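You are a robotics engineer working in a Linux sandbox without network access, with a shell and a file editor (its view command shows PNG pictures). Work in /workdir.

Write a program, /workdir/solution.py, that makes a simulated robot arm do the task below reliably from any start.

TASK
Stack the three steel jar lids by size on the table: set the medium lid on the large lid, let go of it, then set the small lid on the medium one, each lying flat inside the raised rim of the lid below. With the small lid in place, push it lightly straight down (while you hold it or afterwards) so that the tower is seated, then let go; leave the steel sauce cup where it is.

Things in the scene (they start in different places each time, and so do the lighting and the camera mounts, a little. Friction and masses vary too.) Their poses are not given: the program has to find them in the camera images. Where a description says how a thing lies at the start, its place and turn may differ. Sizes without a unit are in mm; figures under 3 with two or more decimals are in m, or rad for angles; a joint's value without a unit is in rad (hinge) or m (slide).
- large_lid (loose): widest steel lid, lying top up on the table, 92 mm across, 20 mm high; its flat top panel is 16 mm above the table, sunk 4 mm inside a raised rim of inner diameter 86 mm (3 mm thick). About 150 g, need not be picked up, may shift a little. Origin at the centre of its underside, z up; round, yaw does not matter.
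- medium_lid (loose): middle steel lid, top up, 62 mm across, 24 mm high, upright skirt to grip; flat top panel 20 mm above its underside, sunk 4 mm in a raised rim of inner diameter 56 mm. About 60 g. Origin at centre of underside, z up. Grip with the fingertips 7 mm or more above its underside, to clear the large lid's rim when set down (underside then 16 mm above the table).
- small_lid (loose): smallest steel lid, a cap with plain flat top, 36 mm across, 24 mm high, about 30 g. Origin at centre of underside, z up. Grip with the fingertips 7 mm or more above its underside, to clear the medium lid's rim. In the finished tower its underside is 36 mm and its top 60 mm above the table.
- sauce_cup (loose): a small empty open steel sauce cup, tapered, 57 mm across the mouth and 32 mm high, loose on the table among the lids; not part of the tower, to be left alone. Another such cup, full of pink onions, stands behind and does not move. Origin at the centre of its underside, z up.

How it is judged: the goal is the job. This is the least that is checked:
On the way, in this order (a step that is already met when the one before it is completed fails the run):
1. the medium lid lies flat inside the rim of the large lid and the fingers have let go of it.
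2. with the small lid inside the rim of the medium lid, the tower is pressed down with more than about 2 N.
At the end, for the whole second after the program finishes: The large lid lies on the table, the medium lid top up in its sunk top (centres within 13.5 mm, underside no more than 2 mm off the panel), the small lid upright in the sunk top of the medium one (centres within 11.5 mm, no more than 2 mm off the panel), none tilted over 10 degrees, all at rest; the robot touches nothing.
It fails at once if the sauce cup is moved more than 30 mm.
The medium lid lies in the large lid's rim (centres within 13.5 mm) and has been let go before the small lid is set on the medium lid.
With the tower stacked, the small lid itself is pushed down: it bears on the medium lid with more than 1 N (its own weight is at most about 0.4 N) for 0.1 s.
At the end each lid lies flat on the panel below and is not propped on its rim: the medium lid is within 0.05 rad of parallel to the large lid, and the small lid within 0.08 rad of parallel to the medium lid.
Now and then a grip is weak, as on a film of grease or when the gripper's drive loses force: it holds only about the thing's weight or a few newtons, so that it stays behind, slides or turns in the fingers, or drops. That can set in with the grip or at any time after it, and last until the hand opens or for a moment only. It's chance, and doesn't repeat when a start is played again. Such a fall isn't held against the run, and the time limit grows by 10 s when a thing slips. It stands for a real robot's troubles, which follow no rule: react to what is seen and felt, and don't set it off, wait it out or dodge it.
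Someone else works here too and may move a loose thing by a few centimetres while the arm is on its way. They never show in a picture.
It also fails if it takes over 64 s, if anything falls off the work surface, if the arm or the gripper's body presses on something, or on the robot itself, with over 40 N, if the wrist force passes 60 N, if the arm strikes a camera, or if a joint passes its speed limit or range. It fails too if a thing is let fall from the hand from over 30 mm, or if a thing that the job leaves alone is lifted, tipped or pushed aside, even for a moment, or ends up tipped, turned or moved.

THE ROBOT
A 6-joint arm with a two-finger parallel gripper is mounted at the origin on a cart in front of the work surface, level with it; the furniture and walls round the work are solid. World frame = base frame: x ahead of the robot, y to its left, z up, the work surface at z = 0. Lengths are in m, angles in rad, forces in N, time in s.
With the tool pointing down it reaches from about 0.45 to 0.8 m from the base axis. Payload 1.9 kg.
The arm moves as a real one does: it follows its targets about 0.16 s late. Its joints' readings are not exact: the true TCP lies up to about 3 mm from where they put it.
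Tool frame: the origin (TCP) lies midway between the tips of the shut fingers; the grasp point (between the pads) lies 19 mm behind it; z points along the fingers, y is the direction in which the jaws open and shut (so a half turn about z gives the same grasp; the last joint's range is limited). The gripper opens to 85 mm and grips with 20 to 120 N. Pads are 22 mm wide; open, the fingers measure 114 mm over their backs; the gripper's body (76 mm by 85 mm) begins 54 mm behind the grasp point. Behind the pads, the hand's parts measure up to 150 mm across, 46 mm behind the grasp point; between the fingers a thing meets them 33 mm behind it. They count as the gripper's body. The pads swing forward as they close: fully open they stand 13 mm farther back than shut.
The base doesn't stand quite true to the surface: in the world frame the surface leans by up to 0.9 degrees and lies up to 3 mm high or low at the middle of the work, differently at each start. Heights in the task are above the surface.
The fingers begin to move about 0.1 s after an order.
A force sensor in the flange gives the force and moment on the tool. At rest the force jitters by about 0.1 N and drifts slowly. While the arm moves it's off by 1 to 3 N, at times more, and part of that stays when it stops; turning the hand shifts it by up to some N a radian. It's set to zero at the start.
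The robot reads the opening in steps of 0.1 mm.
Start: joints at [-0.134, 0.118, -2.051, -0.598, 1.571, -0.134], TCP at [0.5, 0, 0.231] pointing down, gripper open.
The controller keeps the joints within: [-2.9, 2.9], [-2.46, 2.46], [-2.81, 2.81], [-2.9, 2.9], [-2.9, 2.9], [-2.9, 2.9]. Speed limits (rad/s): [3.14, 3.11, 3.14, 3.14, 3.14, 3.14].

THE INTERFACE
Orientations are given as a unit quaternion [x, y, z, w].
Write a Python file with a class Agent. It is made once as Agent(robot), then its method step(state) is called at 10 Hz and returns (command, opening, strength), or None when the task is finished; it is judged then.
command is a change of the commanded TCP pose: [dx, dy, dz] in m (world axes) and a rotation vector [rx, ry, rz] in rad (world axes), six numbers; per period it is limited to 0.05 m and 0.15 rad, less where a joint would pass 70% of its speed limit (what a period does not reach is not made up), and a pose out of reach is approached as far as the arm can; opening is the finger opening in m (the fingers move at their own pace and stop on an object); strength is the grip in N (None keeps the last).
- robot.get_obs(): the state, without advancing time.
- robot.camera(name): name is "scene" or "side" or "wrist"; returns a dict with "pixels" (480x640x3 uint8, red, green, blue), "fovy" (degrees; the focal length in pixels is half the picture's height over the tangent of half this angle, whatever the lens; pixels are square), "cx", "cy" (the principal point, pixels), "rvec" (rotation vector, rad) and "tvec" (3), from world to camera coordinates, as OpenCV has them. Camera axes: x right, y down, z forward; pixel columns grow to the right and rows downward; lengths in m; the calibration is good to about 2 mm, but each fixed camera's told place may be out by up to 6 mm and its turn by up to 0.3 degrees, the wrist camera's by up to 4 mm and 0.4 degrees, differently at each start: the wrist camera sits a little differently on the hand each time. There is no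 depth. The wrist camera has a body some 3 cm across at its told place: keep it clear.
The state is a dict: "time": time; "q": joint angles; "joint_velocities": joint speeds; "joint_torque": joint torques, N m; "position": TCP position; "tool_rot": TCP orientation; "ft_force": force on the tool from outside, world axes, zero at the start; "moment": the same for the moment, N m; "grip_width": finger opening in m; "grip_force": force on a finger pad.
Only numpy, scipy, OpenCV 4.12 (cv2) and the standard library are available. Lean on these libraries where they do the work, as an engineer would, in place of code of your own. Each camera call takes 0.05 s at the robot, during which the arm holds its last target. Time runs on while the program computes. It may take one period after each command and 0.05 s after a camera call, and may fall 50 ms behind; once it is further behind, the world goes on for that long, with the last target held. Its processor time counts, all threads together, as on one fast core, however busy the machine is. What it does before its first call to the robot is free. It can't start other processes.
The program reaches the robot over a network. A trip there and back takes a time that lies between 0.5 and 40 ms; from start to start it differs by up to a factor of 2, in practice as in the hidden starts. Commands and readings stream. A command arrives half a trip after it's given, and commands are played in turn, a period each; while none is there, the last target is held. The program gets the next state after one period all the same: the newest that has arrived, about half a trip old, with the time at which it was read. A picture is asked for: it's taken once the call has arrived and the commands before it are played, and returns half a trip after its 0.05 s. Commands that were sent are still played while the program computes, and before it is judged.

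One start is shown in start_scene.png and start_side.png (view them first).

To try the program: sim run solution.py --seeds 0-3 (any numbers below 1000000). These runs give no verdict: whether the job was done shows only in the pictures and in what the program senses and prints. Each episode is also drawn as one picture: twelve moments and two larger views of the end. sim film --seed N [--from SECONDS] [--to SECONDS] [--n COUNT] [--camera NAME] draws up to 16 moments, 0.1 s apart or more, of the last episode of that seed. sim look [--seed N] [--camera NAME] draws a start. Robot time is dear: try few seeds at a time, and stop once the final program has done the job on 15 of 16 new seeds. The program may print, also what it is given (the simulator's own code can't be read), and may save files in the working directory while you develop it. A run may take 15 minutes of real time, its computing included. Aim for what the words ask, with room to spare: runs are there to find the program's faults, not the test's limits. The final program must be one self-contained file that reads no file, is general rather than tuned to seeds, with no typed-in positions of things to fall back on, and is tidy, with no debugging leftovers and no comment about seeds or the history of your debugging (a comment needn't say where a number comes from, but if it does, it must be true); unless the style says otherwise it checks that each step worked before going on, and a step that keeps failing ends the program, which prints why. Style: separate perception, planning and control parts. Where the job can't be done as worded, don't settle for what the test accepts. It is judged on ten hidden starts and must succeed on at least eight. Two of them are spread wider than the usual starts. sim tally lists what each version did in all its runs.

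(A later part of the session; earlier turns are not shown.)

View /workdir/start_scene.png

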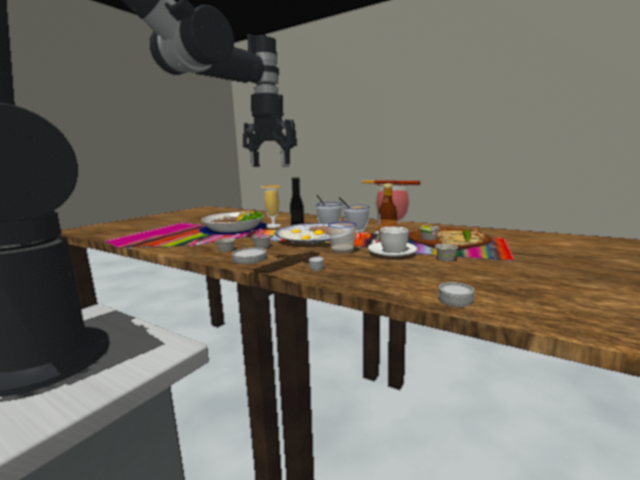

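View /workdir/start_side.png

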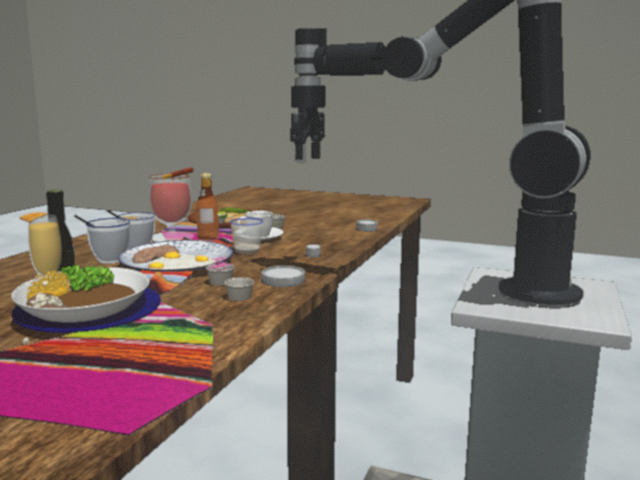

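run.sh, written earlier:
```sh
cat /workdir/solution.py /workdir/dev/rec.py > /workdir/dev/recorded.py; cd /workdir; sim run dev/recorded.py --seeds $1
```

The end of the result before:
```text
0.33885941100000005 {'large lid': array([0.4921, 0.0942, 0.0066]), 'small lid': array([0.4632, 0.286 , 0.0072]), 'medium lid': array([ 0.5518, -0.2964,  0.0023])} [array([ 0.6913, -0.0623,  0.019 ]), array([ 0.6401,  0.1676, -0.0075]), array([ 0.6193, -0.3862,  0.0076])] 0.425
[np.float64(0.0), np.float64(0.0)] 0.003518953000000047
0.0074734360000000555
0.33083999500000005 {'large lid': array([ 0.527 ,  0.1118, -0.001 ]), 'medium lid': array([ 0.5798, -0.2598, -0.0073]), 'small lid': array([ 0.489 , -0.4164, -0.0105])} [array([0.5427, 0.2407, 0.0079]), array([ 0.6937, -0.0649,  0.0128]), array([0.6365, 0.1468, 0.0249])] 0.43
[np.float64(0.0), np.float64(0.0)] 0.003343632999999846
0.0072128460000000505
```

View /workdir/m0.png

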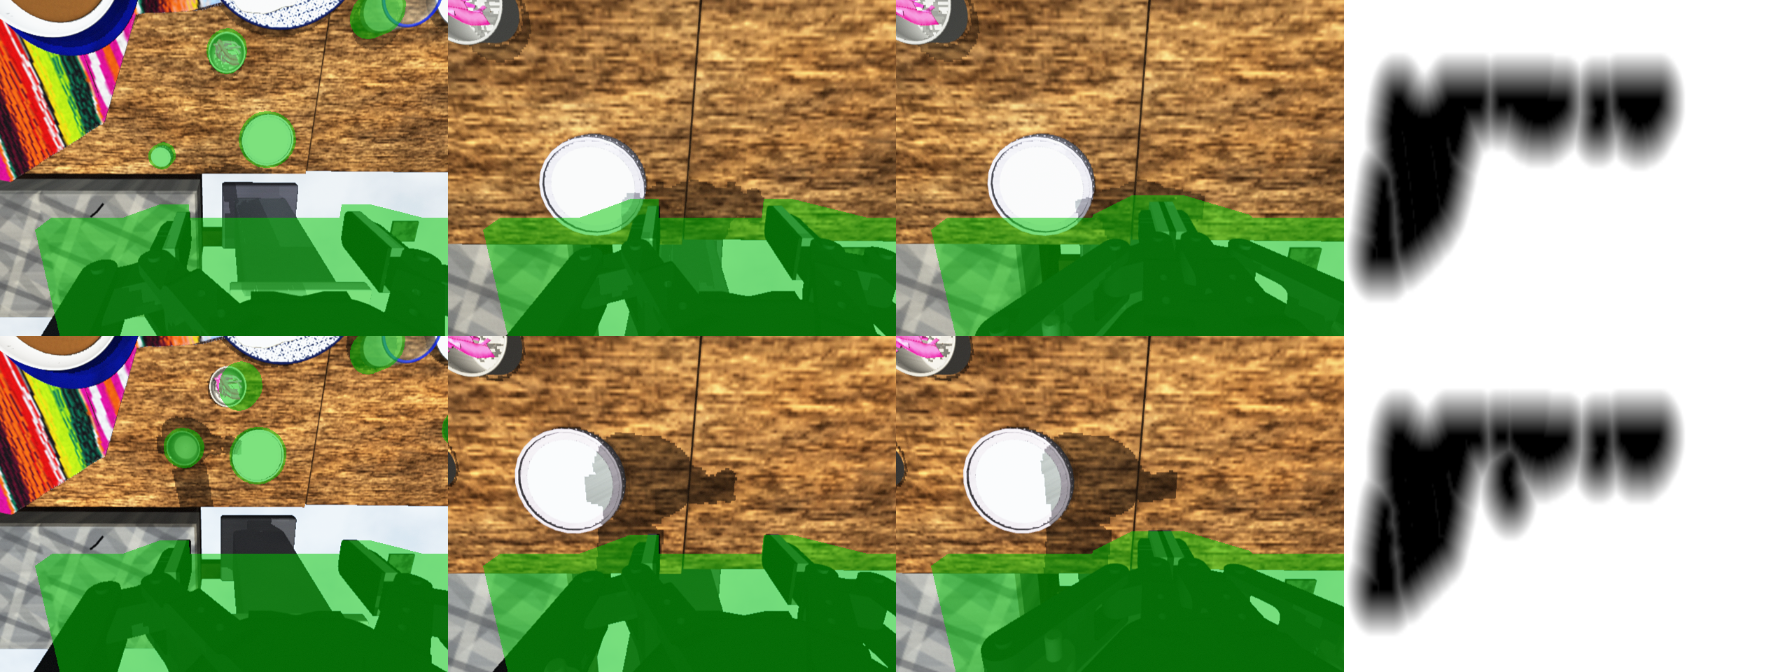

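```bash
cd /workdir; python3 - <<'E'
s=open('solution.py').read()
s=s.replace('''def top_is_flat(view, sighting):
    """A lid's top is as bright as its edge; a cup's inner wall is darker and its filling coloured."""''','''def kind_of_top(view, sighting):
    """A "flat" top is as bright as its edge, a "hollow" one has a darker wall, a "filled" one has colour."""''')
s=s.replace("return evenness > 0.9 and coloured < 0.15",'return "filled" if coloured > 0.15 else "flat" if evenness > 0.9 else "hollow"')
s=s.replace("< 0.04 and not top_is_flat(view, fit)",'< 0.025 and kind_of_top(view, fit) == "hollow"')
s=s.replace("top_is_flat(view, fit)",'kind_of_top(view, fit) == "flat"')
s=s.replace("box((-0.036, 0.036), (-0.075, 0.075), (-0.08, -0.073))","box((-0.04, 0.022), (-0.075, 0.075), (-0.08, -0.073))")
s=s.replace("box((-0.02, 0.02), (inside, inside + 0.035), (tip - 0.04, tip - 0.05))","box((-0.016, 0.016), (inside, inside + 0.03), (tip - 0.04, tip - 0.05))")
open('solution.py','w').write(s)
E
sh dev/run.sh 0-1
```

```text
seed 0: stopped at 9.17 s: the force at the wrist passed 60 N (9.17 s, 0.48 s of it while the program computed)
  peaks (forces smoothed over 0.04 s; joint_speed as a share of its limit): {'wrist_N': 61.13, 'joint_speed': 0.34}
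seed 1: stopped at 18.93 s: the arm or the gripper's body pressed on something with over 40 N (gripper body on tumbler_c8) (18.93 s, 0.92 s of it while the program computed)
  peaks (forces smoothed over 0.04 s; joint_speed as a share of its limit): {'wrist_N': 33.74, 'joint_speed': 0.37}
  printed:
     12.3 s  setback: the medium lid is not seated (2.8 mm off centre)
seed 0 drawn, picture: /workdir/pics/film_4_0.png
seed 1 drawn, picture: /workdir/pics/film_4_1.png
2 run
```

View /workdir/pics/film_4_0.png

View /workdir/pics/film_4_1.png

```bash
cd /workdir; ls data
```

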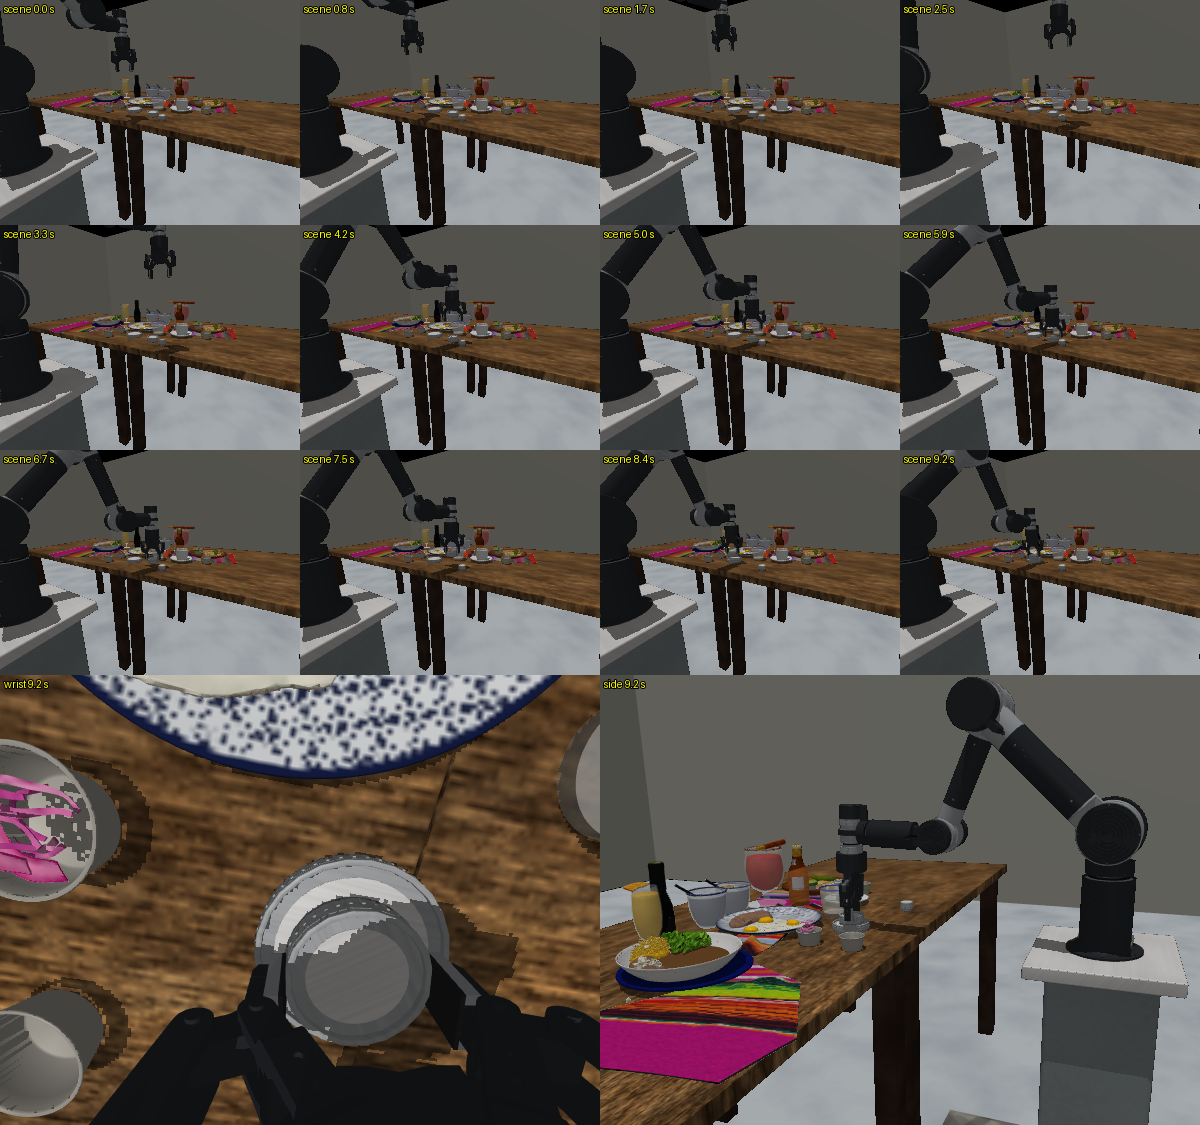

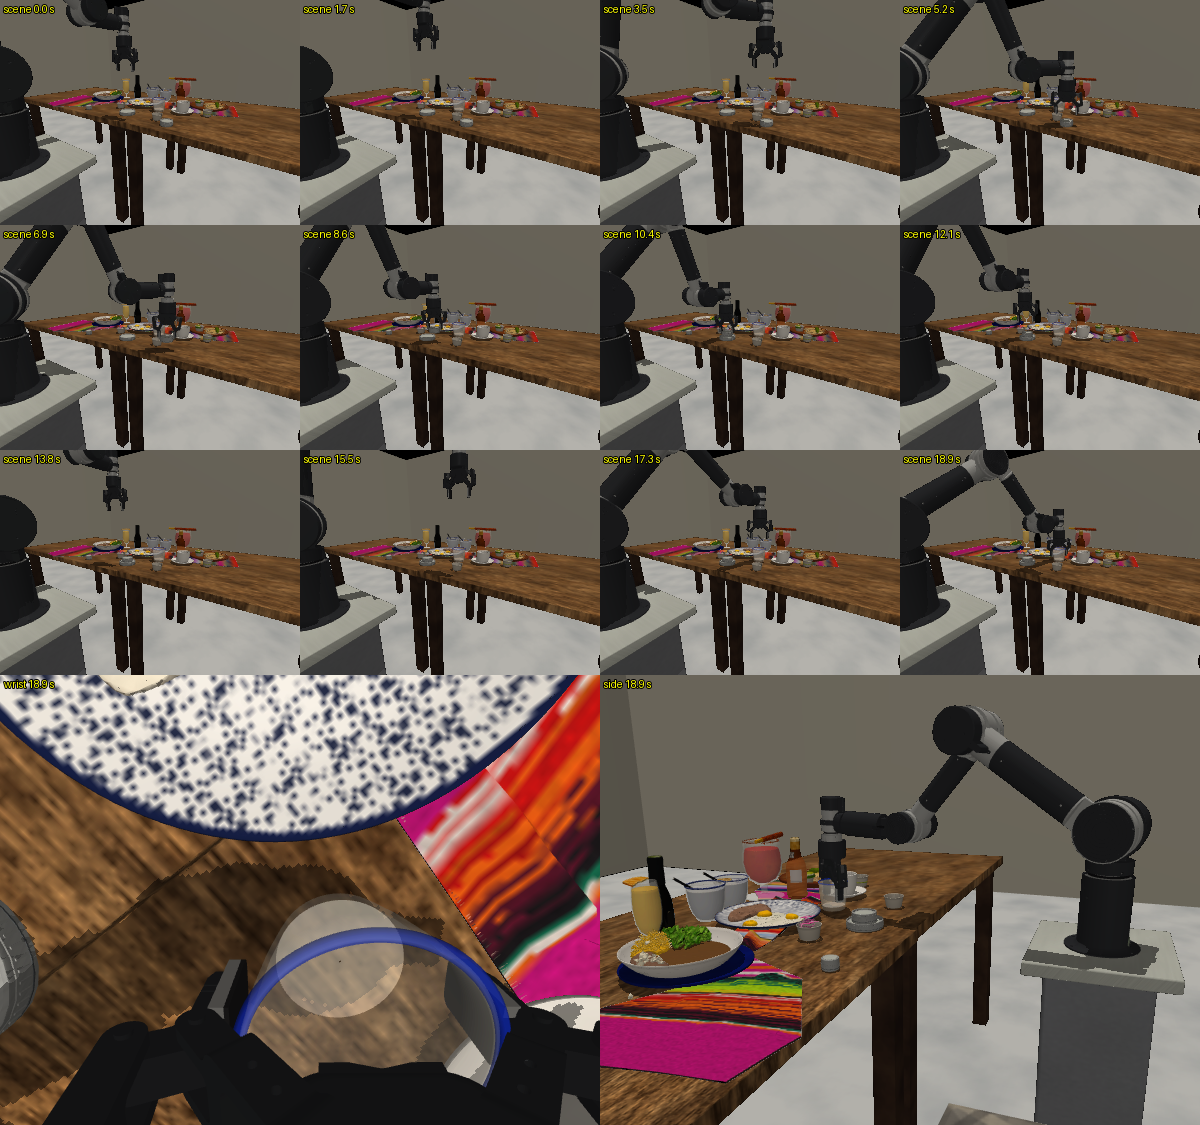

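```text
probe_36712.pkl
probe_74719.pkl
```

```bash
cd /workdir; cat > dev/rec.py <<'E'


import pickle as _pk
_A=Agent
def _put(*x):
    if _cur.f: _pk.dump(x,_cur.f); _cur.f.flush()
class _R:
    def __init__(s,r): s.r=r; s.f=None
    def get_obs(s): return s.r.get_obs()
    def camera(s,n):
        c=s.r.camera(n)
        if s.f is None:
            k='%06d'%(int(c['pixels'].sum())%1000000); print('rec',k); s.f=open('/workdir/data/r%s.pkl'%k,'wb')
        _put('pic',s.a.arm.state,c,dict((k.name,v) for k,v in s.a.scene.lids.items()),s.a.arm.held and s.a.arm.held.name); return c
_fo=fit_outline
def fit_outline(view,shape,guess,on_steel,*a,**k):
    r=_fo(view,shape,guess,on_steel,*a,**k); _put('fit',shape.name,on_steel,guess,r.position,r.support,r.seen); return r
class Agent(_A):
    def __init__(s,robot):
        global _cur
        _cur=_R(robot); _cur.a=s; super().__init__(_cur)
    def step(s,st):
        o=super().step(st)
        _put('st',st,s.arm.target.copy(),s.arm.yaw,s.arm.opening)
        return o
E
cat > dev/show.py <<'E'
import sys,pickle,numpy as np,cv2
sys.path.insert(0,'/workdir')
import solution as S
np.set_printoptions(precision=1,suppress=True)
def load(k):
    f=open(f'/workdir/data/r{k}.pkl','rb'); o=[]
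    while True:
        try:o.append(pickle.load(f))
        except Exception: return o
if __name__=='__main__':
    t0,t1=(float(sys.argv[2]),float(sys.argv[3])) if len(sys.argv)>3 else (0,99)
    SH={s.name:s for s in (S.LARGE,S.MEDIUM,S.SMALL,S.CUP)}
    ims=[];t=0
    for e in load(sys.argv[1]):
        if e[0]!='fit': t=e[1]['time']
        if not t0<=t<=t1: continue
        if e[0]=='st' and len(sys.argv)>4:
            s=e[1]; print('%.2f'%t,s['position']*1e3,e[2]*1e3,s['ft_force'],'w%.1f f%.0f'%(s['grip_width']*1e3,s['grip_force']))
        if e[0]=='pic':
            v=S.View(e[2]); im=v.rgb[...,::-1].copy(); ims.append(im); cv2.putText(im,'%.1f'%t,(5,25),0,.9,(0,255,0),2); print('PIC %.1f'%t,e[1]['position']*1e3,e[4])
        if e[0]=='fit' and e[5]>.35 and ims:
            print('     ',e[1],'steel' if e[2] else '',e[3]*1e3,e[4]*1e3,'%.2f'%e[5],e[6])
            if e[5]>.55:
                for p in v.project(S.Outline(SH[e[1]],e[4],v.eye,e[2]).points)[::2]: cv2.circle(im,tuple(int(round(x)) for x in p),1,(0,0,255) if e[2] else (0,200,0),-1)
    ims=ims[:16]; n=3 if len(ims)<10 else 4
    if ims:
        ims+=[ims[0]*0]*(-len(ims)%n)
        m=np.vstack([np.hstack(ims[i:i+n]) for i in range(0,len(ims),n)])
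        cv2.imwrite('/workdir/m0.png',m if n==3 else cv2.resize(m,None,fx=.75,fy=.75,interpolation=cv2.INTER_AREA))
E
sh dev/run.sh 0 | tee o.txt; python3 dev/show.py $(grep -o 'rec [0-9]*' o.txt | cut -c5-) 4 99 1
```

View /workdir/m0.png

```text
seed 0: stopped at 9.17 s: the force at the wrist passed 60 N (9.17 s, 0.48 s of it while the program computed)
  peaks (forces smoothed over 0.04 s; joint_speed as a share of its limit): {'wrist_N': 61.13, 'joint_speed': 0.34}
  printed:
    rec 388923
seed 0 drawn, picture: /workdir/pics/film_5_0.png
1 run
4.08 [ 567.7 -126.4  105.3] [ 569.7 -120.5   82.3] [-0.7  0.1  0.2] w85.0 f0
4.17 [ 569.5 -124.5   98.1] [ 569.7 -120.5   68.2] [-1.2 -0.2  0.6] w85.0 f0
4.28 [ 570.5 -123.3   89.4] [ 569.7 -120.5   56.4] [-0.9  0.2  1.2] w85.0 f0
4.38 [ 570.6 -122.9   77.2] [ 569.7 -120.5   51.5] [-1.7  1.   0.4] w85.0 f0
4.47 [ 570.1 -122.6   64.9] [ 569.7 -120.5   51.5] [-0.8  0.9 -0.6] w85.0 f0
4.58 [ 569.7 -122.1   56.5] [ 569.7 -120.5   51.5] [-1.1  0.4 -0.7] w85.0 f0
4.67 [ 569.7 -121.5   53.4] [ 569.7 -120.5   51.5] [-1.4  0.1 -0.3] w85.0 f0
PIC 4.8 [ 570.2 -121.1   53.1] None
      sauce cup  [ 572.7 -120.5    1.5] [ 574.5 -119.3    6.1] 0.93 72
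      medium lid  [ 569.7 -122.     1.5] [ 569.  -122.2    0.2] 0.92 72
4.78 [ 570.2 -121.1   53.1] [ 569.6 -120.8   49. ] [-1.4 -0.1  0.2] w85.0 f0
4.97 [ 570.3 -120.7   52.5] [ 569.3 -121.4   42.6] [-1.3 -0.  -0. ] w85.0 f0
5.08 [ 570.3 -120.8   50.7] [ 569.  -122.2   33.9] [-1.1 -0.3  0.2] w85.0 f0
5.17 [ 570.3 -120.7   46. ] [ 569.  -122.2   24.3] [-1.6 -0.8  0.4] w85.0 f0
5.28 [ 570.  -120.6   38.4] [ 569.  -122.2   15.5] [-1.2 -0.3  0.2] w85.0 f0
5.38 [ 569.5 -120.5   29.1] [ 569.  -122.2    9. ] [-1.2  0.6  0.4] w85.0 f0
5.47 [ 568.7 -120.2   19.8] [ 569.  -122.2    6.5] [-1.3  0.2  0.3] w85.0 f0
5.58 [ 567.8 -119.9   12. ] [ 569.  -122.2    6.5] [-1.4  0.3  0.2] w85.0 f0
5.67 [ 567.3 -120.1    7.6] [ 569.  -122.2    6.5] [-0.8  0.2  0.2] w85.0 f0
5.78 [ 568.2 -120.9    6.9] [ 569.  -122.2    6.5] [-1.1  0.1  0.4] w85.0 f0
PIC 5.9 [ 568.9 -121.6    7.3] None
      medium lid  [ 569.  -122.2    0.2] [ 569.  -122.4    0.5] 0.86 51
5.88 [ 568.9 -121.6    7.3] [ 569.  -122.2    6.5] [-1.1  0.2  0.2] w85.0 f0
6.03 [ 569.2 -122.1    7.3] [ 569.  -122.2    6.5] [-1.1  0.5 -0. ] w85.0 f0
6.13 [ 569.2 -122.1    7.2] [ 569.  -122.2    6.5] [-1.3  0.5 -0.1] w72.8 f0
6.23 [ 569.8 -122.3    7.8] [ 569.  -122.2    6.5] [-0.3 -0.2  8.3] w60.1 f43
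6.33 [ 570.1 -122.5    7.9] [ 569.  -122.2   10.9] [-1.2  0.3 -0.1] w60.0 f43
6.43 [ 570.1 -122.5    7.9] [ 569.  -122.2   21.8] [-1.3  0.4  0.1] w60.0 f43
6.53 [ 569.4 -122.2    8.6] [ 569.  -122.2   35.9] [-1.8 -0.1 -1.7] w60.0 f43
6.63 [ 569.9 -122.4   16.7] [ 569.  -122.2   50.1] [-1.3  0.3 -1.6] w60.0 f43
6.73 [ 570.6 -122.6   29.9] [ 569.  -122.2   60.9] [-1.4 -0.3 -0.9] w60.0 f43
6.83 [ 571.  -122.8   43.7] [ 569.  -122.2   65.3] [-0.8 -0.2 -0.6] w60.0 f43
6.93 [ 570.9 -122.7   55.5] [ 569.  -122.2   65.3] [-1.1  0.4 -0. ] w60.0 f43
7.03 [ 570.5 -122.6   62.5] [ 569.  -122.2   65.3] [-0.7 -0.5 -0.6] w60.0 f43
7.13 [ 570.  -122.4   64.9] [ 569.  -122.2   65.3] [-1.4  0.5 -0.6] w60.0 f43
PIC 7.2 [ 569.5 -122.3   65.1] medium lid
      medium lid  [ 574.4 -120.4   57.4] [ 574.2 -119.3   56. ] 0.55 38
      medium lid  [ 580.4 -125.4   57.4] [ 582.2 -123.2   79.9] 0.59 37
7.23 [ 569.5 -122.3   65.1] [ 569.5 -117.    64.6] [-1.   0.6 -1. ] w60.0 f43
7.38 [ 569.4 -122.2   65.3] [ 570.8 -103.    62.6] [-0.8  0.1 -1. ] w60.0 f43
7.48 [ 569.  -120.5   64.8] [572.7 -82.9  59.8] [-0.9 -0.6 -0.8] w60.0 f43
7.58 [ 569.6 -110.6   63.9] [574.9 -59.   56.5] [-0.6 -0.9 -1.5] w60.0 f43
7.68 [572.5 -93.4  63.6] [577.3 -33.8  53. ] [-2.2 -0.7 -0.1] w60.0 f43
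7.78 [574.7 -71.7  60.6] [579.5  -9.9  49.6] [-0.8  0.4 -1. ] w60.0 f43
7.88 [576.9 -47.9  57.1] [581.4  10.3  46.8] [-1.   0.5  0.5] w60.0 f43
7.98 [578.  -24.1  53. ] [582.7  24.2  44.9] [-2.1 -0.3 -0.6] w60.0 f43
8.08 [578.2  -2.5  48.7] [583.2  29.4  44.2] [-1.2  1.  -0.6] w60.0 f43
8.18 [579.8  14.   46.4] [583.2  29.4  44.2] [-1.4  1.  -0.7] w60.0 f43
8.28 [581.6  23.6  45.4] [583.2  29.4  44.2] [-0.9  0.6 -0.9] w60.0 f43
8.38 [582.5  27.3  45. ] [583.2  29.4  44.2] [-1.5  0.1 -0.4] w60.0 f43
PIC 8.5 [582.9  28.3  44.8] medium lid
      medium lid steel [593.8  27.5  59.6] [595.2  28.6  67.1] 0.58 43
      sauce cup  [615.4  37.4   4. ] [616.4  40.8  52.7] 0.92 37
      sauce cup  [693.4 -64.6   4. ] [695.7 -71.   -2.9] 1.00 27
      sauce cup  [694.9  86.9   4. ] [693.7  85.8  25.8] 0.55 31
      sauce cup  [699.4  52.4   4. ] [700.3  52.    2.7] 0.49 35
      large lid  [595.9  26.9   4. ] [595.5  27.    2.3] 0.97 37
8.48 [582.9  28.3  44.8] [583.2  29.2  41. ] [-1.2 -0.2 -0.5] w60.0 f43
8.71 [583.4  28.8  44.6] [583.3  28.7  33.2] [-1.2 -0.4 -0.3] w60.0 f43
8.81 [583.8  28.9  42.6] [583.3  28.1  23.1] [-1.1  0.1 -0.3] w60.0 f43
8.91 [583.9  28.8  37.1] [583.4  27.5  12.9] [-1.2 -0.4  0.2] w60.0 f43
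9.01 [583.7  28.9  28.1] [583.4  27.1   5.1] [-1.2  0.1  0.4] w60.0 f43
9.11 [589.2  28.5  24.7] [589.2  28.5  29.7] [-9.4 -0.1 49.6] w60.0 f48
```

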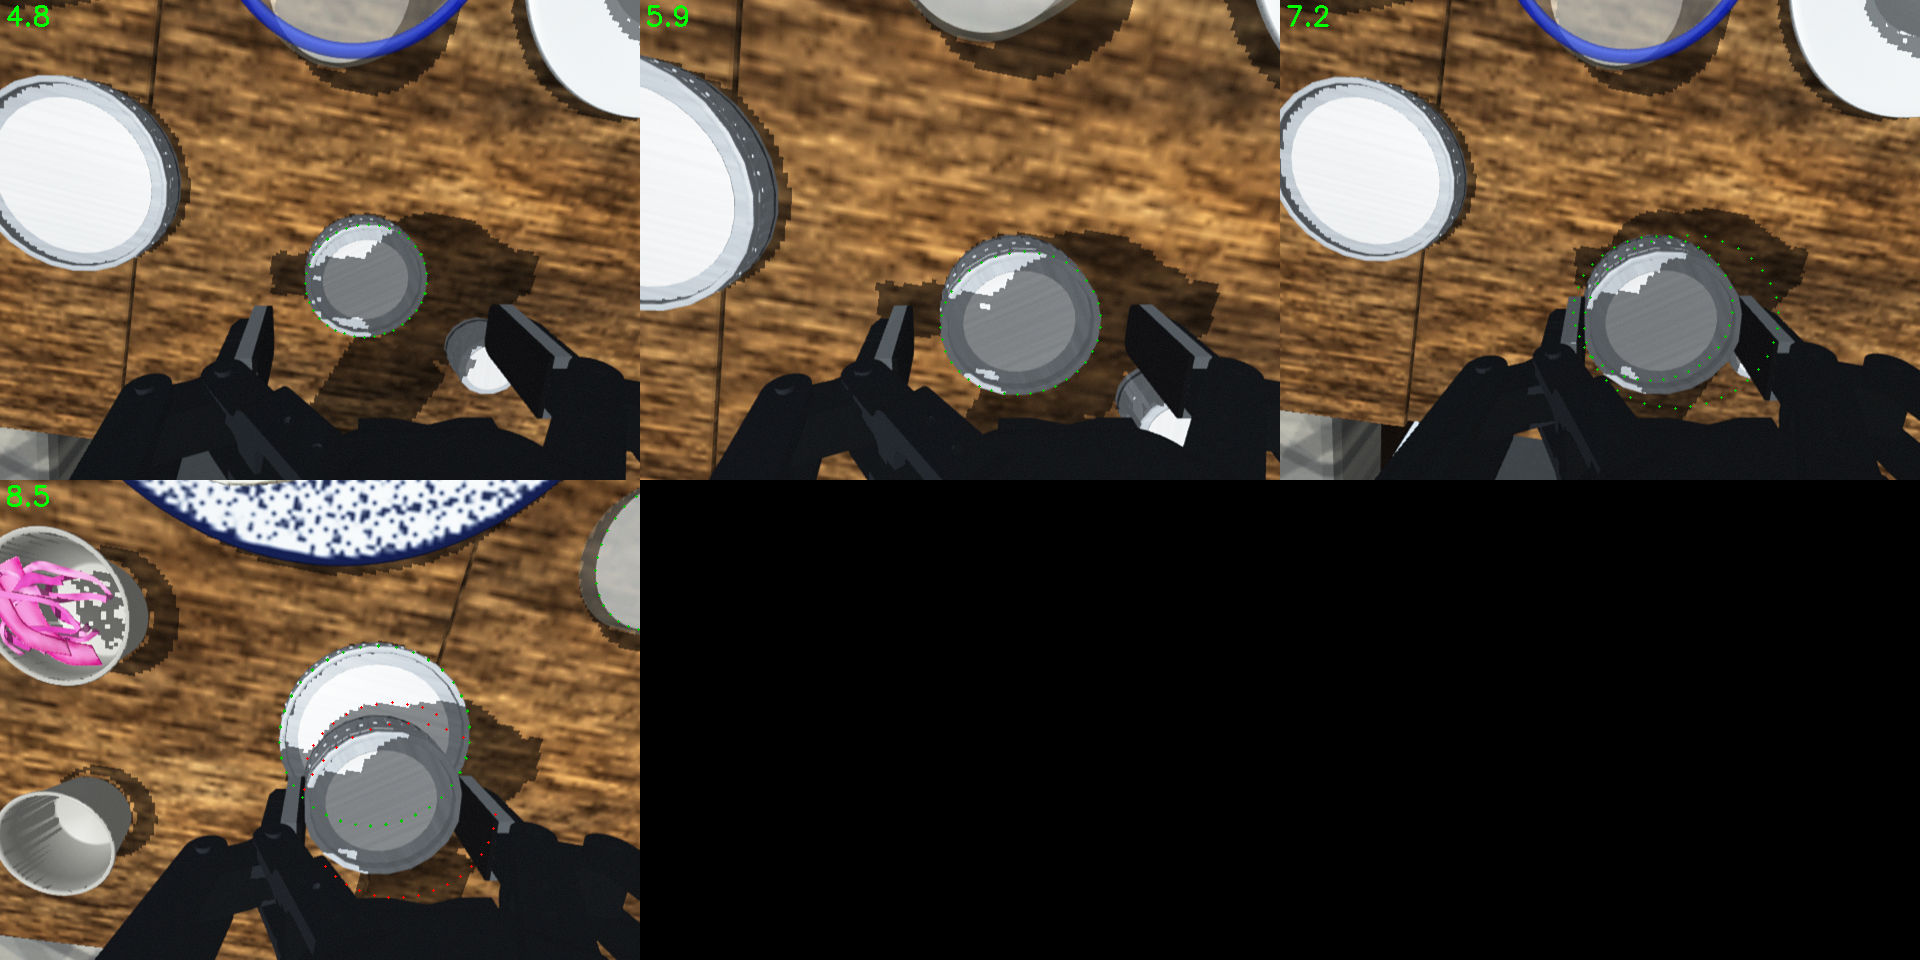

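```bash
cd /workdir; cat > dev/t4.py <<'E'
import sys; sys.path.insert(0,'dev')
from show import *
from solution import *
np.set_printoptions(precision=0,suppress=True,linewidth=200)
def prof(v,sh,p,lo,hi):
    r=np.arange(lo,hi,.5)*1e-3
    b=np.median(v.sample(v.blue,p+sh.panel*UP+unit_circle(72)[:,None]*r[:,None]),0)
    print(sh.name,p*1e3,' '.join('%.1f:%d'%(a*1e3,c) for a,c in zip(r,b)))
P=[e for e in load('388923') if e[0]=='pic']
prof(View(P[3][2]),MEDIUM,np.array([569,-122.4,.5])/1e3,19,29)
prof(View(P[2][2]),MEDIUM,np.array([569,-122.2,.2])/1e3,19,29)
v=View(P[4][2]);prof(v,LARGE,sightings(v,LARGE,np.array([.595,.027,.003]),.03)[0].position,33,43)
log,p=pickle.load(open('data/probe_74719.pkl','rb'))
v=View(p[6][2]);prof(v,SMALL,sightings(v,SMALL,np.array([.488,-.417,-.012]),.03)[0].position,10,20)
v=View(p[8][2]);prof(v,LARGE,sightings(v,LARGE,np.array([.527,.112,-.002]),.03)[0].position,33,43)
ims=[]
for k in (3,4,5):
    c=P[k][2]['pixels'][130:430,230:530].astype('f4')
    a=np.log(c[...,2]+30); b=np.log(c[...,2]+10)-np.log(c[...,0]+10)
    ims.append(np.vstack([(a-3.5)*115,(b+1.3)*170]))
cv2.imwrite('m0.png',cv2.resize(np.clip(np.hstack(ims),0,255).astype('u1'),None,fx=1.6,fy=1.6))
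E
python3 dev/t4.py
```

View /workdir/m0.png

```text
medium lid [ 569. -122.    0.] 19.0:134 19.5:134 20.0:135 20.5:135 21.0:135 21.5:135 22.0:133 22.5:118 23.0:107 23.5:105 24.0:105 24.5:105 25.0:105 25.5:104 26.0:105 26.5:105 27.0:105 27.5:105 28.0:104 28.5:101
medium lid [ 569. -122.    0.] 19.0:127 19.5:128 20.0:128 20.5:128 21.0:128 21.5:128 22.0:124 22.5:111 23.0:101 23.5:100 24.0:101 24.5:101 25.0:100 25.5:101 26.0:101 26.5:101 27.0:102 27.5:102 28.0:99 28.5:95
large lid [596.  27.   3.] 33.0:245 33.5:244 34.0:244 34.5:244 35.0:244 35.5:244 36.0:245 36.5:244 37.0:239 37.5:226 38.0:219 38.5:214 39.0:213 39.5:213 40.0:213 40.5:214 41.0:213 41.5:214 42.0:213 42.5:211
small lid [ 488. -418.  -12.] 10.0:253 10.5:253 11.0:253 11.5:253 12.0:253 12.5:253 13.0:253 13.5:252 14.0:250 14.5:245 15.0:242 15.5:240 16.0:240 16.5:240 17.0:233 17.5:206 18.0:154 18.5:102 19.0:75 19.5:64
large lid [527. 112.  -2.] 33.0:253 33.5:253 34.0:253 34.5:253 35.0:253 35.5:253 36.0:253 36.5:253 37.0:251 37.5:248 38.0:245 38.5:244 39.0:244 39.5:244 40.0:244 40.5:244 41.0:244 41.5:244 42.0:244 42.5:236
```

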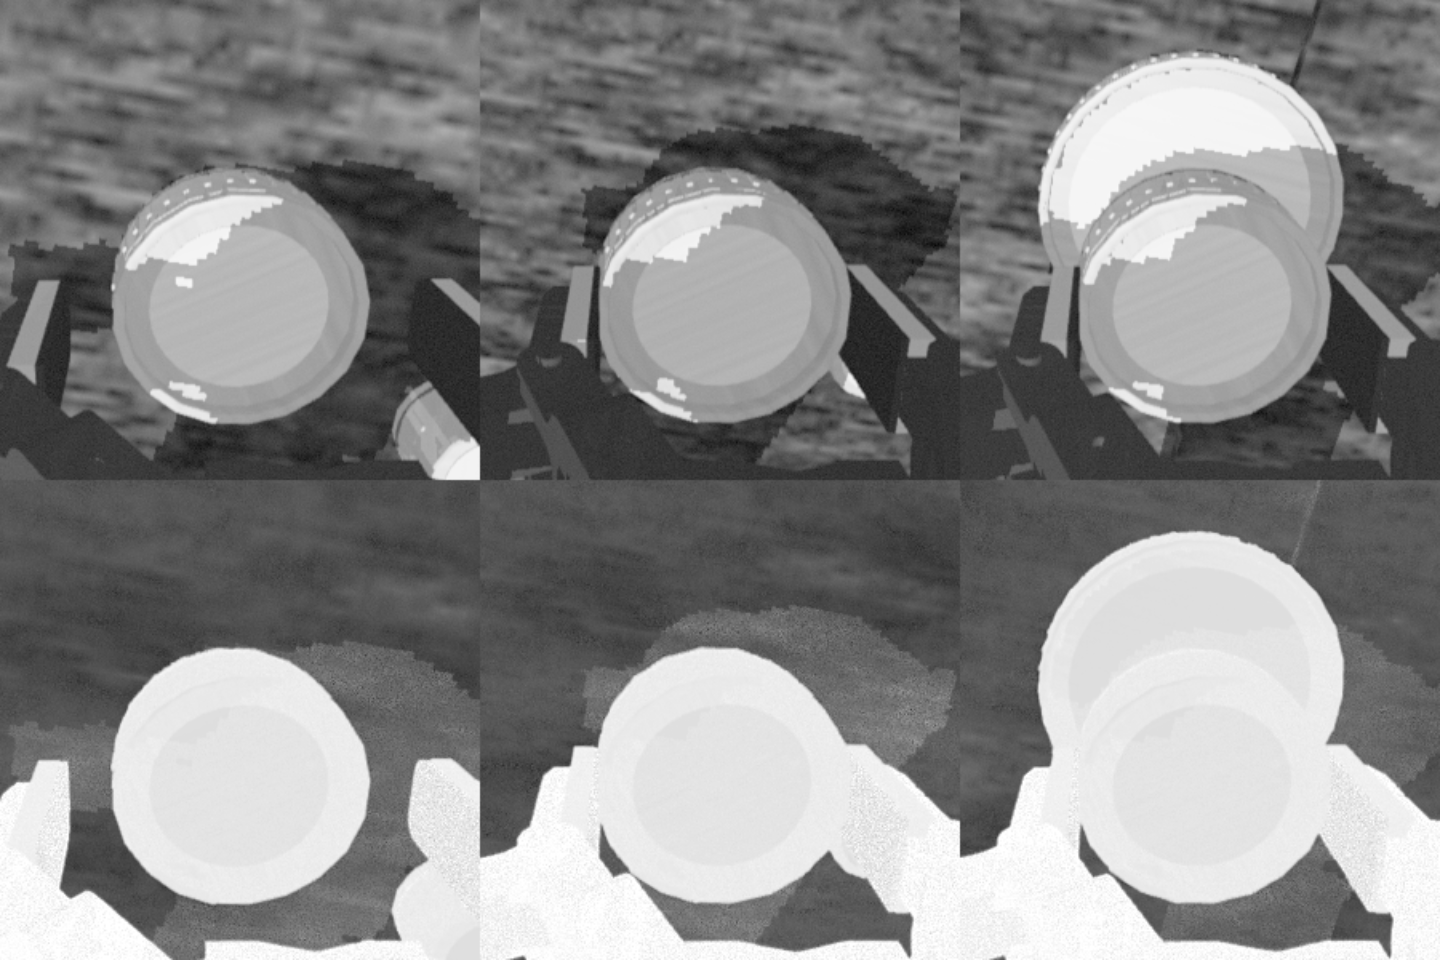

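```bash
cd /workdir; python3 - <<'E'
s=open('solution.py').read()
def sub(a,b,new):
    global s
    i=s.index(a); j=s.index(b,i); s=s[:i]+new+s[j:]
def rep(a,b):
    global s
    assert s.count(a)==1,(a,s.count(a)); s=s.replace(a,b)
rep('''lid


LARGE''','''lid
    disc: float   # radius of the brighter disc in the middle of that surface


LARGE''')
rep("0.020, 0.016)","0.020, 0.016, 0.0373)");rep("0.024, 0.020)","0.024, 0.020, 0.0224)");rep("0.024, 0.024)","0.024, 0.024, 0.0144)");rep("0.032, 0.0)","0.032, 0.0, 0.0)")
sub('class View:','        focal =','''SHADE, TINT = 0, 1


class View:
    """A calibrated picture, with two channels to find edges in.

    SHADE, the log of blue, parts bright tops from dark walls. TINT, the log of blue over red,
    parts steel from wood and hardly changes in shadow.
    """

    def __init__(self, shot):
        self.rgb = shot["pixels"]
        red, _, self.blue = cv2.split(self.rgb.astype(np.float32))
        self.channels = cv2.merge([np.log(self.blue + 30), np.log((self.blue + 10) / (red + 10))])
        self.hsv = cv2.cvtColor(self.rgb, cv2.COLOR_RGB2HSV)
        self.wood = cv2.inRange(self.hsv, (6, 70, 20), (24, 255, 255)) // 255
''')
sub('@dataclass\nclass Sighting','def best_places','''@dataclass
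class Sighting:
    shape: Shape
    position: np.ndarray
    support: float  # share of the telling edge points in view that were found in place
    in_view: float  # share of the telling edge points that were in view


class Outline:
    """Points on the edges a thing shows to the camera, with the kind of step to expect going outwards."""
    RADIAL = unit_circle(72)

    def __init__(self, shape, position, eye, on_steel):
        facing = self.RADIAL @ (eye - position) - shape.radius
        around, skirt = np.ones(len(facing), bool), facing > 0.012
        # Each ring: radius, height, channel, sign of the step, whether it tells the thing is there.
        if shape is CUP:
            rings = [(shape.radius, shape.height, SHADE, -1, True, around)]
        else:
            rings = [(shape.radius, shape.height, SHADE, -1, on_steel, skirt),
                     (shape.disc, shape.panel, SHADE, -1, on_steel, around)]
            if not on_steel:
                rings += [(shape.radius, shape.height, TINT, -1, True, facing <= 0),
                          (shape.radius, 0.0, TINT, -1, True, facing > 0)]
            else:
                rings.append((shape.radius, 0.0, SHADE, 1, True, skirt))
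                if shape.panel < shape.height:
                    rings.append((shape.radius - RIM_WIDTH, shape.height, SHADE, 1, True, facing < -0.06))
        table = np.vstack([np.column_stack([self.RADIAL[shown], np.tile(ring, (shown.sum(), 1))])
                           for *ring, shown in rings])
        self.radial, self.radius, self.height = table[:, :3], table[:, 3], table[:, 4]
        self.channel, self.sign, self.telling = table[:, 5].astype(int), table[:, 6], table[:, 7] > 0
        self.points = position + self.radial * self.radius[:, None] + np.outer(self.height, UP)


def match_outline(view, shape, guess, reach, on_steel, cell):
    """Score every place within `reach` (x, y) of the guess; return the scores and their corner."""
    top = guess + shape.height * UP
    outline = Outline(shape, guess, view.eye, on_steel)
    offsets = np.round((view.onto_level(outline.points, top[2]) - top)[:, :2] / cell).astype(int)
    # In a wide search the line of sight varies, and only edges near the top keep their place.
    used = (outline.height > 0) | (np.max(reach) < 0.1)
    pad = np.abs(offsets).max()
    span = np.ceil(np.asarray(reach) / cell).astype(int) * np.ones(2, int)
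    corner, cells = top - np.append(span + pad, 0) * cell, 2 * (span + pad) + 1

    plan = cv2.GaussianBlur(view.from_above(view.channels, corner, cells, cell), (0, 0), 1.0)
    clear = cv2.erode(view.from_above(view.clear, corner, cells, cell), np.ones((5, 5), np.uint8))
    scores = 0
    for channel in np.unique(outline.channel[used]):
        slope = np.dstack(np.gradient(plan[..., channel])[::-1])
        slope *= (clear / (np.linalg.norm(slope, axis=2) + (0.03, 0.08)[channel]))[..., None]
        mine = used & (outline.channel == channel)
        kernel = np.zeros((2 * pad + 1, 2 * pad + 1, 2), np.float32)
        np.add.at(kernel, (offsets[mine, 1] + pad, offsets[mine, 0] + pad),
                  outline.radial[mine, :2] * outline.sign[mine, None] / used.sum())
        scores = scores + cv2.matchTemplate(slope, kernel, cv2.TM_CCORR)
    return scores, guess - np.append(span, 0) * cell


''')
sub('def fit_outline','def kind_of_top','''def fit_outline(view, shape, guess, on_steel, height_doubt):
    """Refine a position, its height included, on the steps found near the expected edges."""
    position = guess
    for window in (0.0035, 0.0025, 0.0025):
        outline = Outline(shape, position, view.eye, on_steel)
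        index = np.arange(len(outline.points))
        steps, stride = np.linspace(-window, window, 33, retstep=True)
        profiles = view.sample(view.channels, outline.points[:, None] + outline.radial[:, None] * steps[:, None])
        profiles = profiles[index, :, outline.channel] * outline.sign[:, None]
        rise = gaussian_filter1d(profiles, 0.0004 / stride, axis=1, order=1, mode="nearest") * 0.001 / stride
        peak = rise.argmax(axis=1)
        seen = view.sees(outline.points)
        found = seen & (rise[index, peak] > np.where(outline.channel == TINT, 0.12, 0.012))
        if found.sum() < 15:
            return Sighting(shape, position, 0.0, 0.0)
        edges = (outline.points + outline.radial * steps[peak, None])[found]

        def misses(p):
            return flat_distance(view.onto_level(edges, p[2] + outline.height[found]), p) - outline.radius[found]

        def cost(p):
            miss = misses(p) / 0.0004
            return np.append(np.sign(miss) * np.sqrt(np.log1p(miss ** 2)), 2 * (p[2] - guess[2]) / height_doubt)

        limits = np.array([0.01, 0.01, height_doubt])
        position = least_squares(cost, position, bounds=(guess - limits, guess + limits),
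                                 x_scale=0.001, max_nfev=10).x
    in_place = outline.telling[found] & (np.abs(misses(position)) < 0.0009)
    telling_seen = np.sum(seen & outline.telling)
    return Sighting(shape, position, in_place.sum() / max(telling_seen, 1), telling_seen / outline.telling.sum())


''')
sub('def stands_on_wood','class Scene','''def sightings(view, shape, guess, reach, height_doubt, on_steel=False, count=2):
    """Well supported fits of a shape near a guess, the best first."""
    cell = 0.0015 if np.max(reach) > 0.04 else 0.001
    scores, corner = match_outline(view, shape, guess, reach, on_steel, cell)
    fits = [fit_outline(view, shape, place, on_steel, height_doubt)
            for place in best_places(scores, corner, cell, count, floor=0.08)]
    good = [fit for fit in fits if fit.support > 0.5 and fit.support * fit.in_view > 0.25]
    return sorted(good, key=lambda fit: -fit.support * fit.in_view)


''')
sub('            centre, reach = np.append','        for view in views:\n            for shape','''            centre, reach = np.append(view.eye[:2], 0.0), (0.17, 0.42)
            for lid in (LARGE, MEDIUM, SMALL):
                for fit in sightings(view, lid, centre, reach, height_doubt=0.025, count=4):
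                    score = fit.support * fit.in_view - 0.1 * flat_distance(fit.position, centre)
                    if score > quality.get(lid, 0.65) and kind_of_top(view, fit) == "flat":
                        self.lids[lid], quality[lid] = fit.position, score
            self.note_cups(view, centre, reach)
''')
sub('        for fit in sightings(view, CUP','                self.cups = [','''        for fit in sightings(view, CUP, centre, reach, height_doubt=0.025, count=4):
            if (fit.support > 0.75 and abs(fit.position[2] - centre[2]) < 0.02 and kind_of_top(view, fit) == "hollow"
                    and all(flat_distance(fit.position, lid) > CUP.radius for lid in self.lids.values())):
''')
sub('        for fit in sightings(view, lid, self.lids[lid], 0.08','                self.lids[lid] = fit','''        for fit in sightings(view, lid, self.lids[lid], 0.08, height_doubt=0.008, count=3):
            if lid is LARGE or kind_of_top(view, fit) == "flat":
''')
rep("on_steel=True, height_doubt=0.001)","height_doubt=0.002, on_steel=True)")
sub('        offset = self.lids[lid] - self','    def things','''        play = below.radius - RIM_WIDTH - lid.radius
        return flat_distance(self.lids[lid], self.lids[below]) < play - 0.002

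''')
sub('    fits = (sightings(view, lid, expected','\n\n# ---','''    for sag in (0.0, 0.005, 0.01):
        fits = [fit for on_steel in (False, True)
                for fit in sightings(view, lid, expected - sag * UP, 0.008, 0.003, on_steel, count=1)]
        if fits:
            return max(fits, key=lambda fit: fit.support).position
    return None
''')
rep("self.target - 0.0012 * UP","self.target - 0.0006 * UP")
rep("self.target + 0.0015 * UP","self.target + 0.0010 * UP")
rep("doubt=0.006","doubt=0.005")
open('solution.py','w').write(s)
E
sed -i "s/e\[5\]>.55/e[5]>.5/; s/'%.2f'%e\[5\],e\[6\]/'%.2f %.2f'%(e[5],e[6])/" dev/show.py; sed -i 's/r.seen/r.in_view/' dev/rec.py
cat > dev/t5.py <<'E'
import sys; sys.path.insert(0,'dev')
from show import *
from solution import *
import glob,time
def V(e):
    s=e[1]; v=View(e[2])
    for part in hand_parts(s['grip_width']): v.hide(s['position']+Rotation.from_quat(s['tool_rot']).apply(part))
    return v
if __name__=='__main__':
  P=[e for e in load('388923') if e[0]=='pic']
  sc=Scene(); t=time.process_time(); sc.survey([V(P[0]),V(P[1])]); print(time.process_time()-t,{k.name:v*1e3 for k,v in sc.lids.items()},sc.cups)
  for k in (2,3,4,5):
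    g=np.array([.569,-.1222,0]) if k<4 else P[k][1]['position']-[0,0,.0075]
    for st in (False,True): print(k,st,[(f.position*1e3,(f.position-P[k][1]['position'])*1e3,f.support,f.in_view) for f in sightings(V(P[k]),MEDIUM,g,.008,.003,st)])
  for f in sorted(glob.glob('data/probe*')):
    log,p=pickle.load(open(f,'rb')); sc.survey([V(p[4]),V(p[5])]); print({k.name:v*1e3 for k,v in sc.lids.items()},sc.cups)
  for f in sorted(glob.glob('looks/*.png')):
    v=View(dict(p[0][2],pixels=cv2.imread(f)[...,::-1].copy())); o=''
    for l in (LARGE,MEDIUM,SMALL):
      o+=' | '+' '.join('%.2f/%.2f%s z%.0f'%(x.support,x.in_view,kind_of_top(v,x)[:2],x.position[2]*1e3) for x in sightings(v,l,np.append(v.eye[:2],0),(.17,.42),.025,count=4) if kind_of_top(v,x)=='flat')
    print(f[6:9],o)
E
OMP_NUM_THREADS=1 python3 dev/t5.py
```

```text
0.482423721 {'large lid': array([596. ,  29.2,   4.8]), 'medium lid': array([ 569.8, -121.2,    6.5]), 'small lid': array([ 535. , -197.5,   18.4])} [array([0.5, 0.2, 0. ])]
2 False [(array([ 569. , -122.2,    0.5]), array([ -1.2,  -1. , -52.7]), np.float64(1.0), np.float64(1.0))]
2 True [(array([ 569. , -122.2,    0.5]), array([ -1.2,  -1.1, -52.6]), np.float64(0.8041958041958042), np.float64(1.0))]
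3 False [(array([ 568.8, -122.4,    0.7]), array([-0.1, -0.8, -6.6]), np.float64(1.0), np.float64(0.7083333333333334))]
3 True []
4 False [(array([ 569.5, -123.8,   58. ]), array([-0. , -1.6, -7.1]), np.float64(0.9714285714285714), np.float64(0.4861111111111111))]
4 True []
5 False []
5 True [(array([582.8,  26.7,  37.7]), array([-0. , -1.6, -7.1]), np.float64(0.9469026548672567), np.float64(0.7902097902097902))]
{'large lid': array([492.2,  94.4,   9. ]), 'small lid': array([465.2, 283.8,  16.4]), 'medium lid': array([ 551.9, -295.8,    6. ])} [array([ 0.6, -0.4,  0. ])]
{'large lid': array([528.5, 111.8,  -1.6]), 'medium lid': array([ 579.6, -258.8,   -0.7]), 'small lid': array([ 489.3, -415.6,   -7.7])} [array([0.5, 0.2, 0. ])]
100  | 0.97/1.00fl z-1 | 0.99/1.00fl z-3 | 
101  | 0.99/1.00fl z-3 | 1.00/1.00fl z-7 | 0.99/1.00fl z1
102  | 1.00/1.00fl z-3 |  | 1.00/1.00fl z-5
103  | 1.00/1.00fl z-5 |  | 1.00/1.00fl z-7
104  | 1.00/1.00fl z0 |  | 1.00/1.00fl z-4
105  | 1.00/1.00fl z3 | 0.99/1.00fl z-1 | 
106  | 1.00/1.00fl z3 |  | 1.00/1.00fl z0
107  | 1.00/1.00fl z0 |  | 0.99/1.00fl z-1
108  | 1.00/1.00fl z0 |  | 1.00/1.00fl z-5
109  | 0.97/1.00fl z-3 |  | 1.00/1.00fl z3
110  | 1.00/1.00fl z4 | 1.00/1.00fl z1 | 1.00/1.00fl z-1
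111  | 1.00/1.00fl z2 | 1.00/1.00fl z-2 | 1.00/1.00fl z-2
112  | 1.00/1.00fl z-3 | 1.00/1.00fl z-5 | 1.00/1.00fl z-6
113  | 0.99/1.00fl z3 | 1.00/1.00fl z-2 | 1.00/1.00fl z2
114  | 0.99/1.00fl z-4 |  | 0.64/1.00fl z-1
115  | 0.97/1.00fl z-7 | 1.00/1.00fl z-7 | 1.00/1.00fl z-8
116  | 1.00/1.00fl z2 | 1.00/1.00fl z-1 | 0.99/1.00fl z1
117  | 0.99/1.00fl z0 |  | 
118  | 1.00/1.00fl z-1 | 1.00/1.00fl z-3 | 
119  | 0.99/1.00fl z3 |  | 1.00/1.00fl z1
120  | 0.99/1.00fl z-4 | 1.00/1.00fl z-6 | 1.00/1.00fl z-10
121  | 0.97/1.00fl z1 | 1.00/1.00fl z1 | 1.00/1.00fl z-1
122  | 1.00/1.00fl z-3 | 0.99/1.00fl z-9 | 0.97/1.00fl z-4
123  | 0.97/1.00fl z3 |  | 1.00/1.00fl z2
124  | 0.99/1.00fl z-2 | 1.00/1.00fl z-4 | 
125  | 0.96/1.00fl z-1 | 1.00/1.00fl z-3 | 0.97/1.00fl z-1
126  | 1.00/1.00fl z-1 |  | 
127  | 1.00/1.00fl z-3 |  | 
128  | 0.90/1.00fl z-2 | 0.79/1.00fl z-4 | 1.00/1.00fl z-1
129  | 1.00/1.00fl z0 |  | 
130  | 0.99/1.00fl z5 |  | 
131  | 0.99/1.00fl z-2 | 0.99/1.00fl z-6 | 1.00/1.00fl z-2
132  | 0.99/1.00fl z2 | 1.00/0.78fl z1 | 1.00/1.00fl z-3
133  | 1.00/1.00fl z3 | 1.00/1.00fl z2 | 0.99/1.00fl z-1
134  | 1.00/1.00fl z-5 |  | 1.00/1.00fl z-6
135  | 0.93/1.00fl z-5 | 0.97/1.00fl z-10 | 
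136  | 1.00/1.00fl z-3 | 1.00/1.00fl z-7 | 
137  | 1.00/1.00fl z0 | 1.00/1.00fl z-7 | 
138  | 0.99/1.00fl z-4 | 0.99/1.00fl z-4 | 
139  | 1.00/1.00fl z4 | 1.00/1.00fl z0 | 
140  | 1.00/1.00fl z-1 |  | 0.96/1.00fl z2
141  | 1.00/1.00fl z7 | 0.99/1.00fl z6 | 0.97/1.00fl z4
142  | 0.97/1.00fl z2 |  | 1.00/1.00fl z-2
143  | 1.00/1.00fl z1 |  | 1.00/1.00fl z-10
144  | 0.97/1.00fl z-0 | 1.00/1.00fl z-3 | 1.00/1.00fl z-7
145  | 0.99/1.00fl z0 | 1.00/1.00fl z1 | 1.00/1.00fl z-5
146  | 1.00/1.00fl z-0 | 0.97/1.00fl z-10 | 
147  | 0.99/1.00fl z-4 | 0.97/1.00fl z-5 | 
148  | 1.00/1.00fl z4 | 1.00/1.00fl z5 | 
149  | 0.99/1.00fl z2 |  | 1.00/1.00fl z-1
150  | 0.99/1.00fl z-4 | 1.00/1.00fl z-10 | 0.71/1.00fl z-8
151  | 1.00/1.00fl z-2 | 0.86/1.00fl z-4 | 
152  | 1.00/1.00fl z3 | 1.00/1.00fl z-1 | 1.00/1.00fl z-3
153  | 1.00/1.00fl z-0 | 1.00/1.00fl z-3 | 1.00/1.00fl z-4
154  | 1.00/1.00fl z0 | 0.97/1.00fl z-3 | 
155  | 1.00/1.00fl z-0 | 0.99/1.00fl z-2 | 
156  | 1.00/1.00fl z-1 | 0.99/1.00fl z-0 | 0.82/0.79fl z1
157  | 0.99/1.00fl z0 |  | 1.00/1.00fl z-2
158  | 1.00/1.00fl z-1 | 0.97/1.00fl z2 | 0.99/1.00fl z-8
159  | 1.00/1.00fl z-5 | 0.96/1.00fl z-8 | 1.00/1.00fl z-12
```

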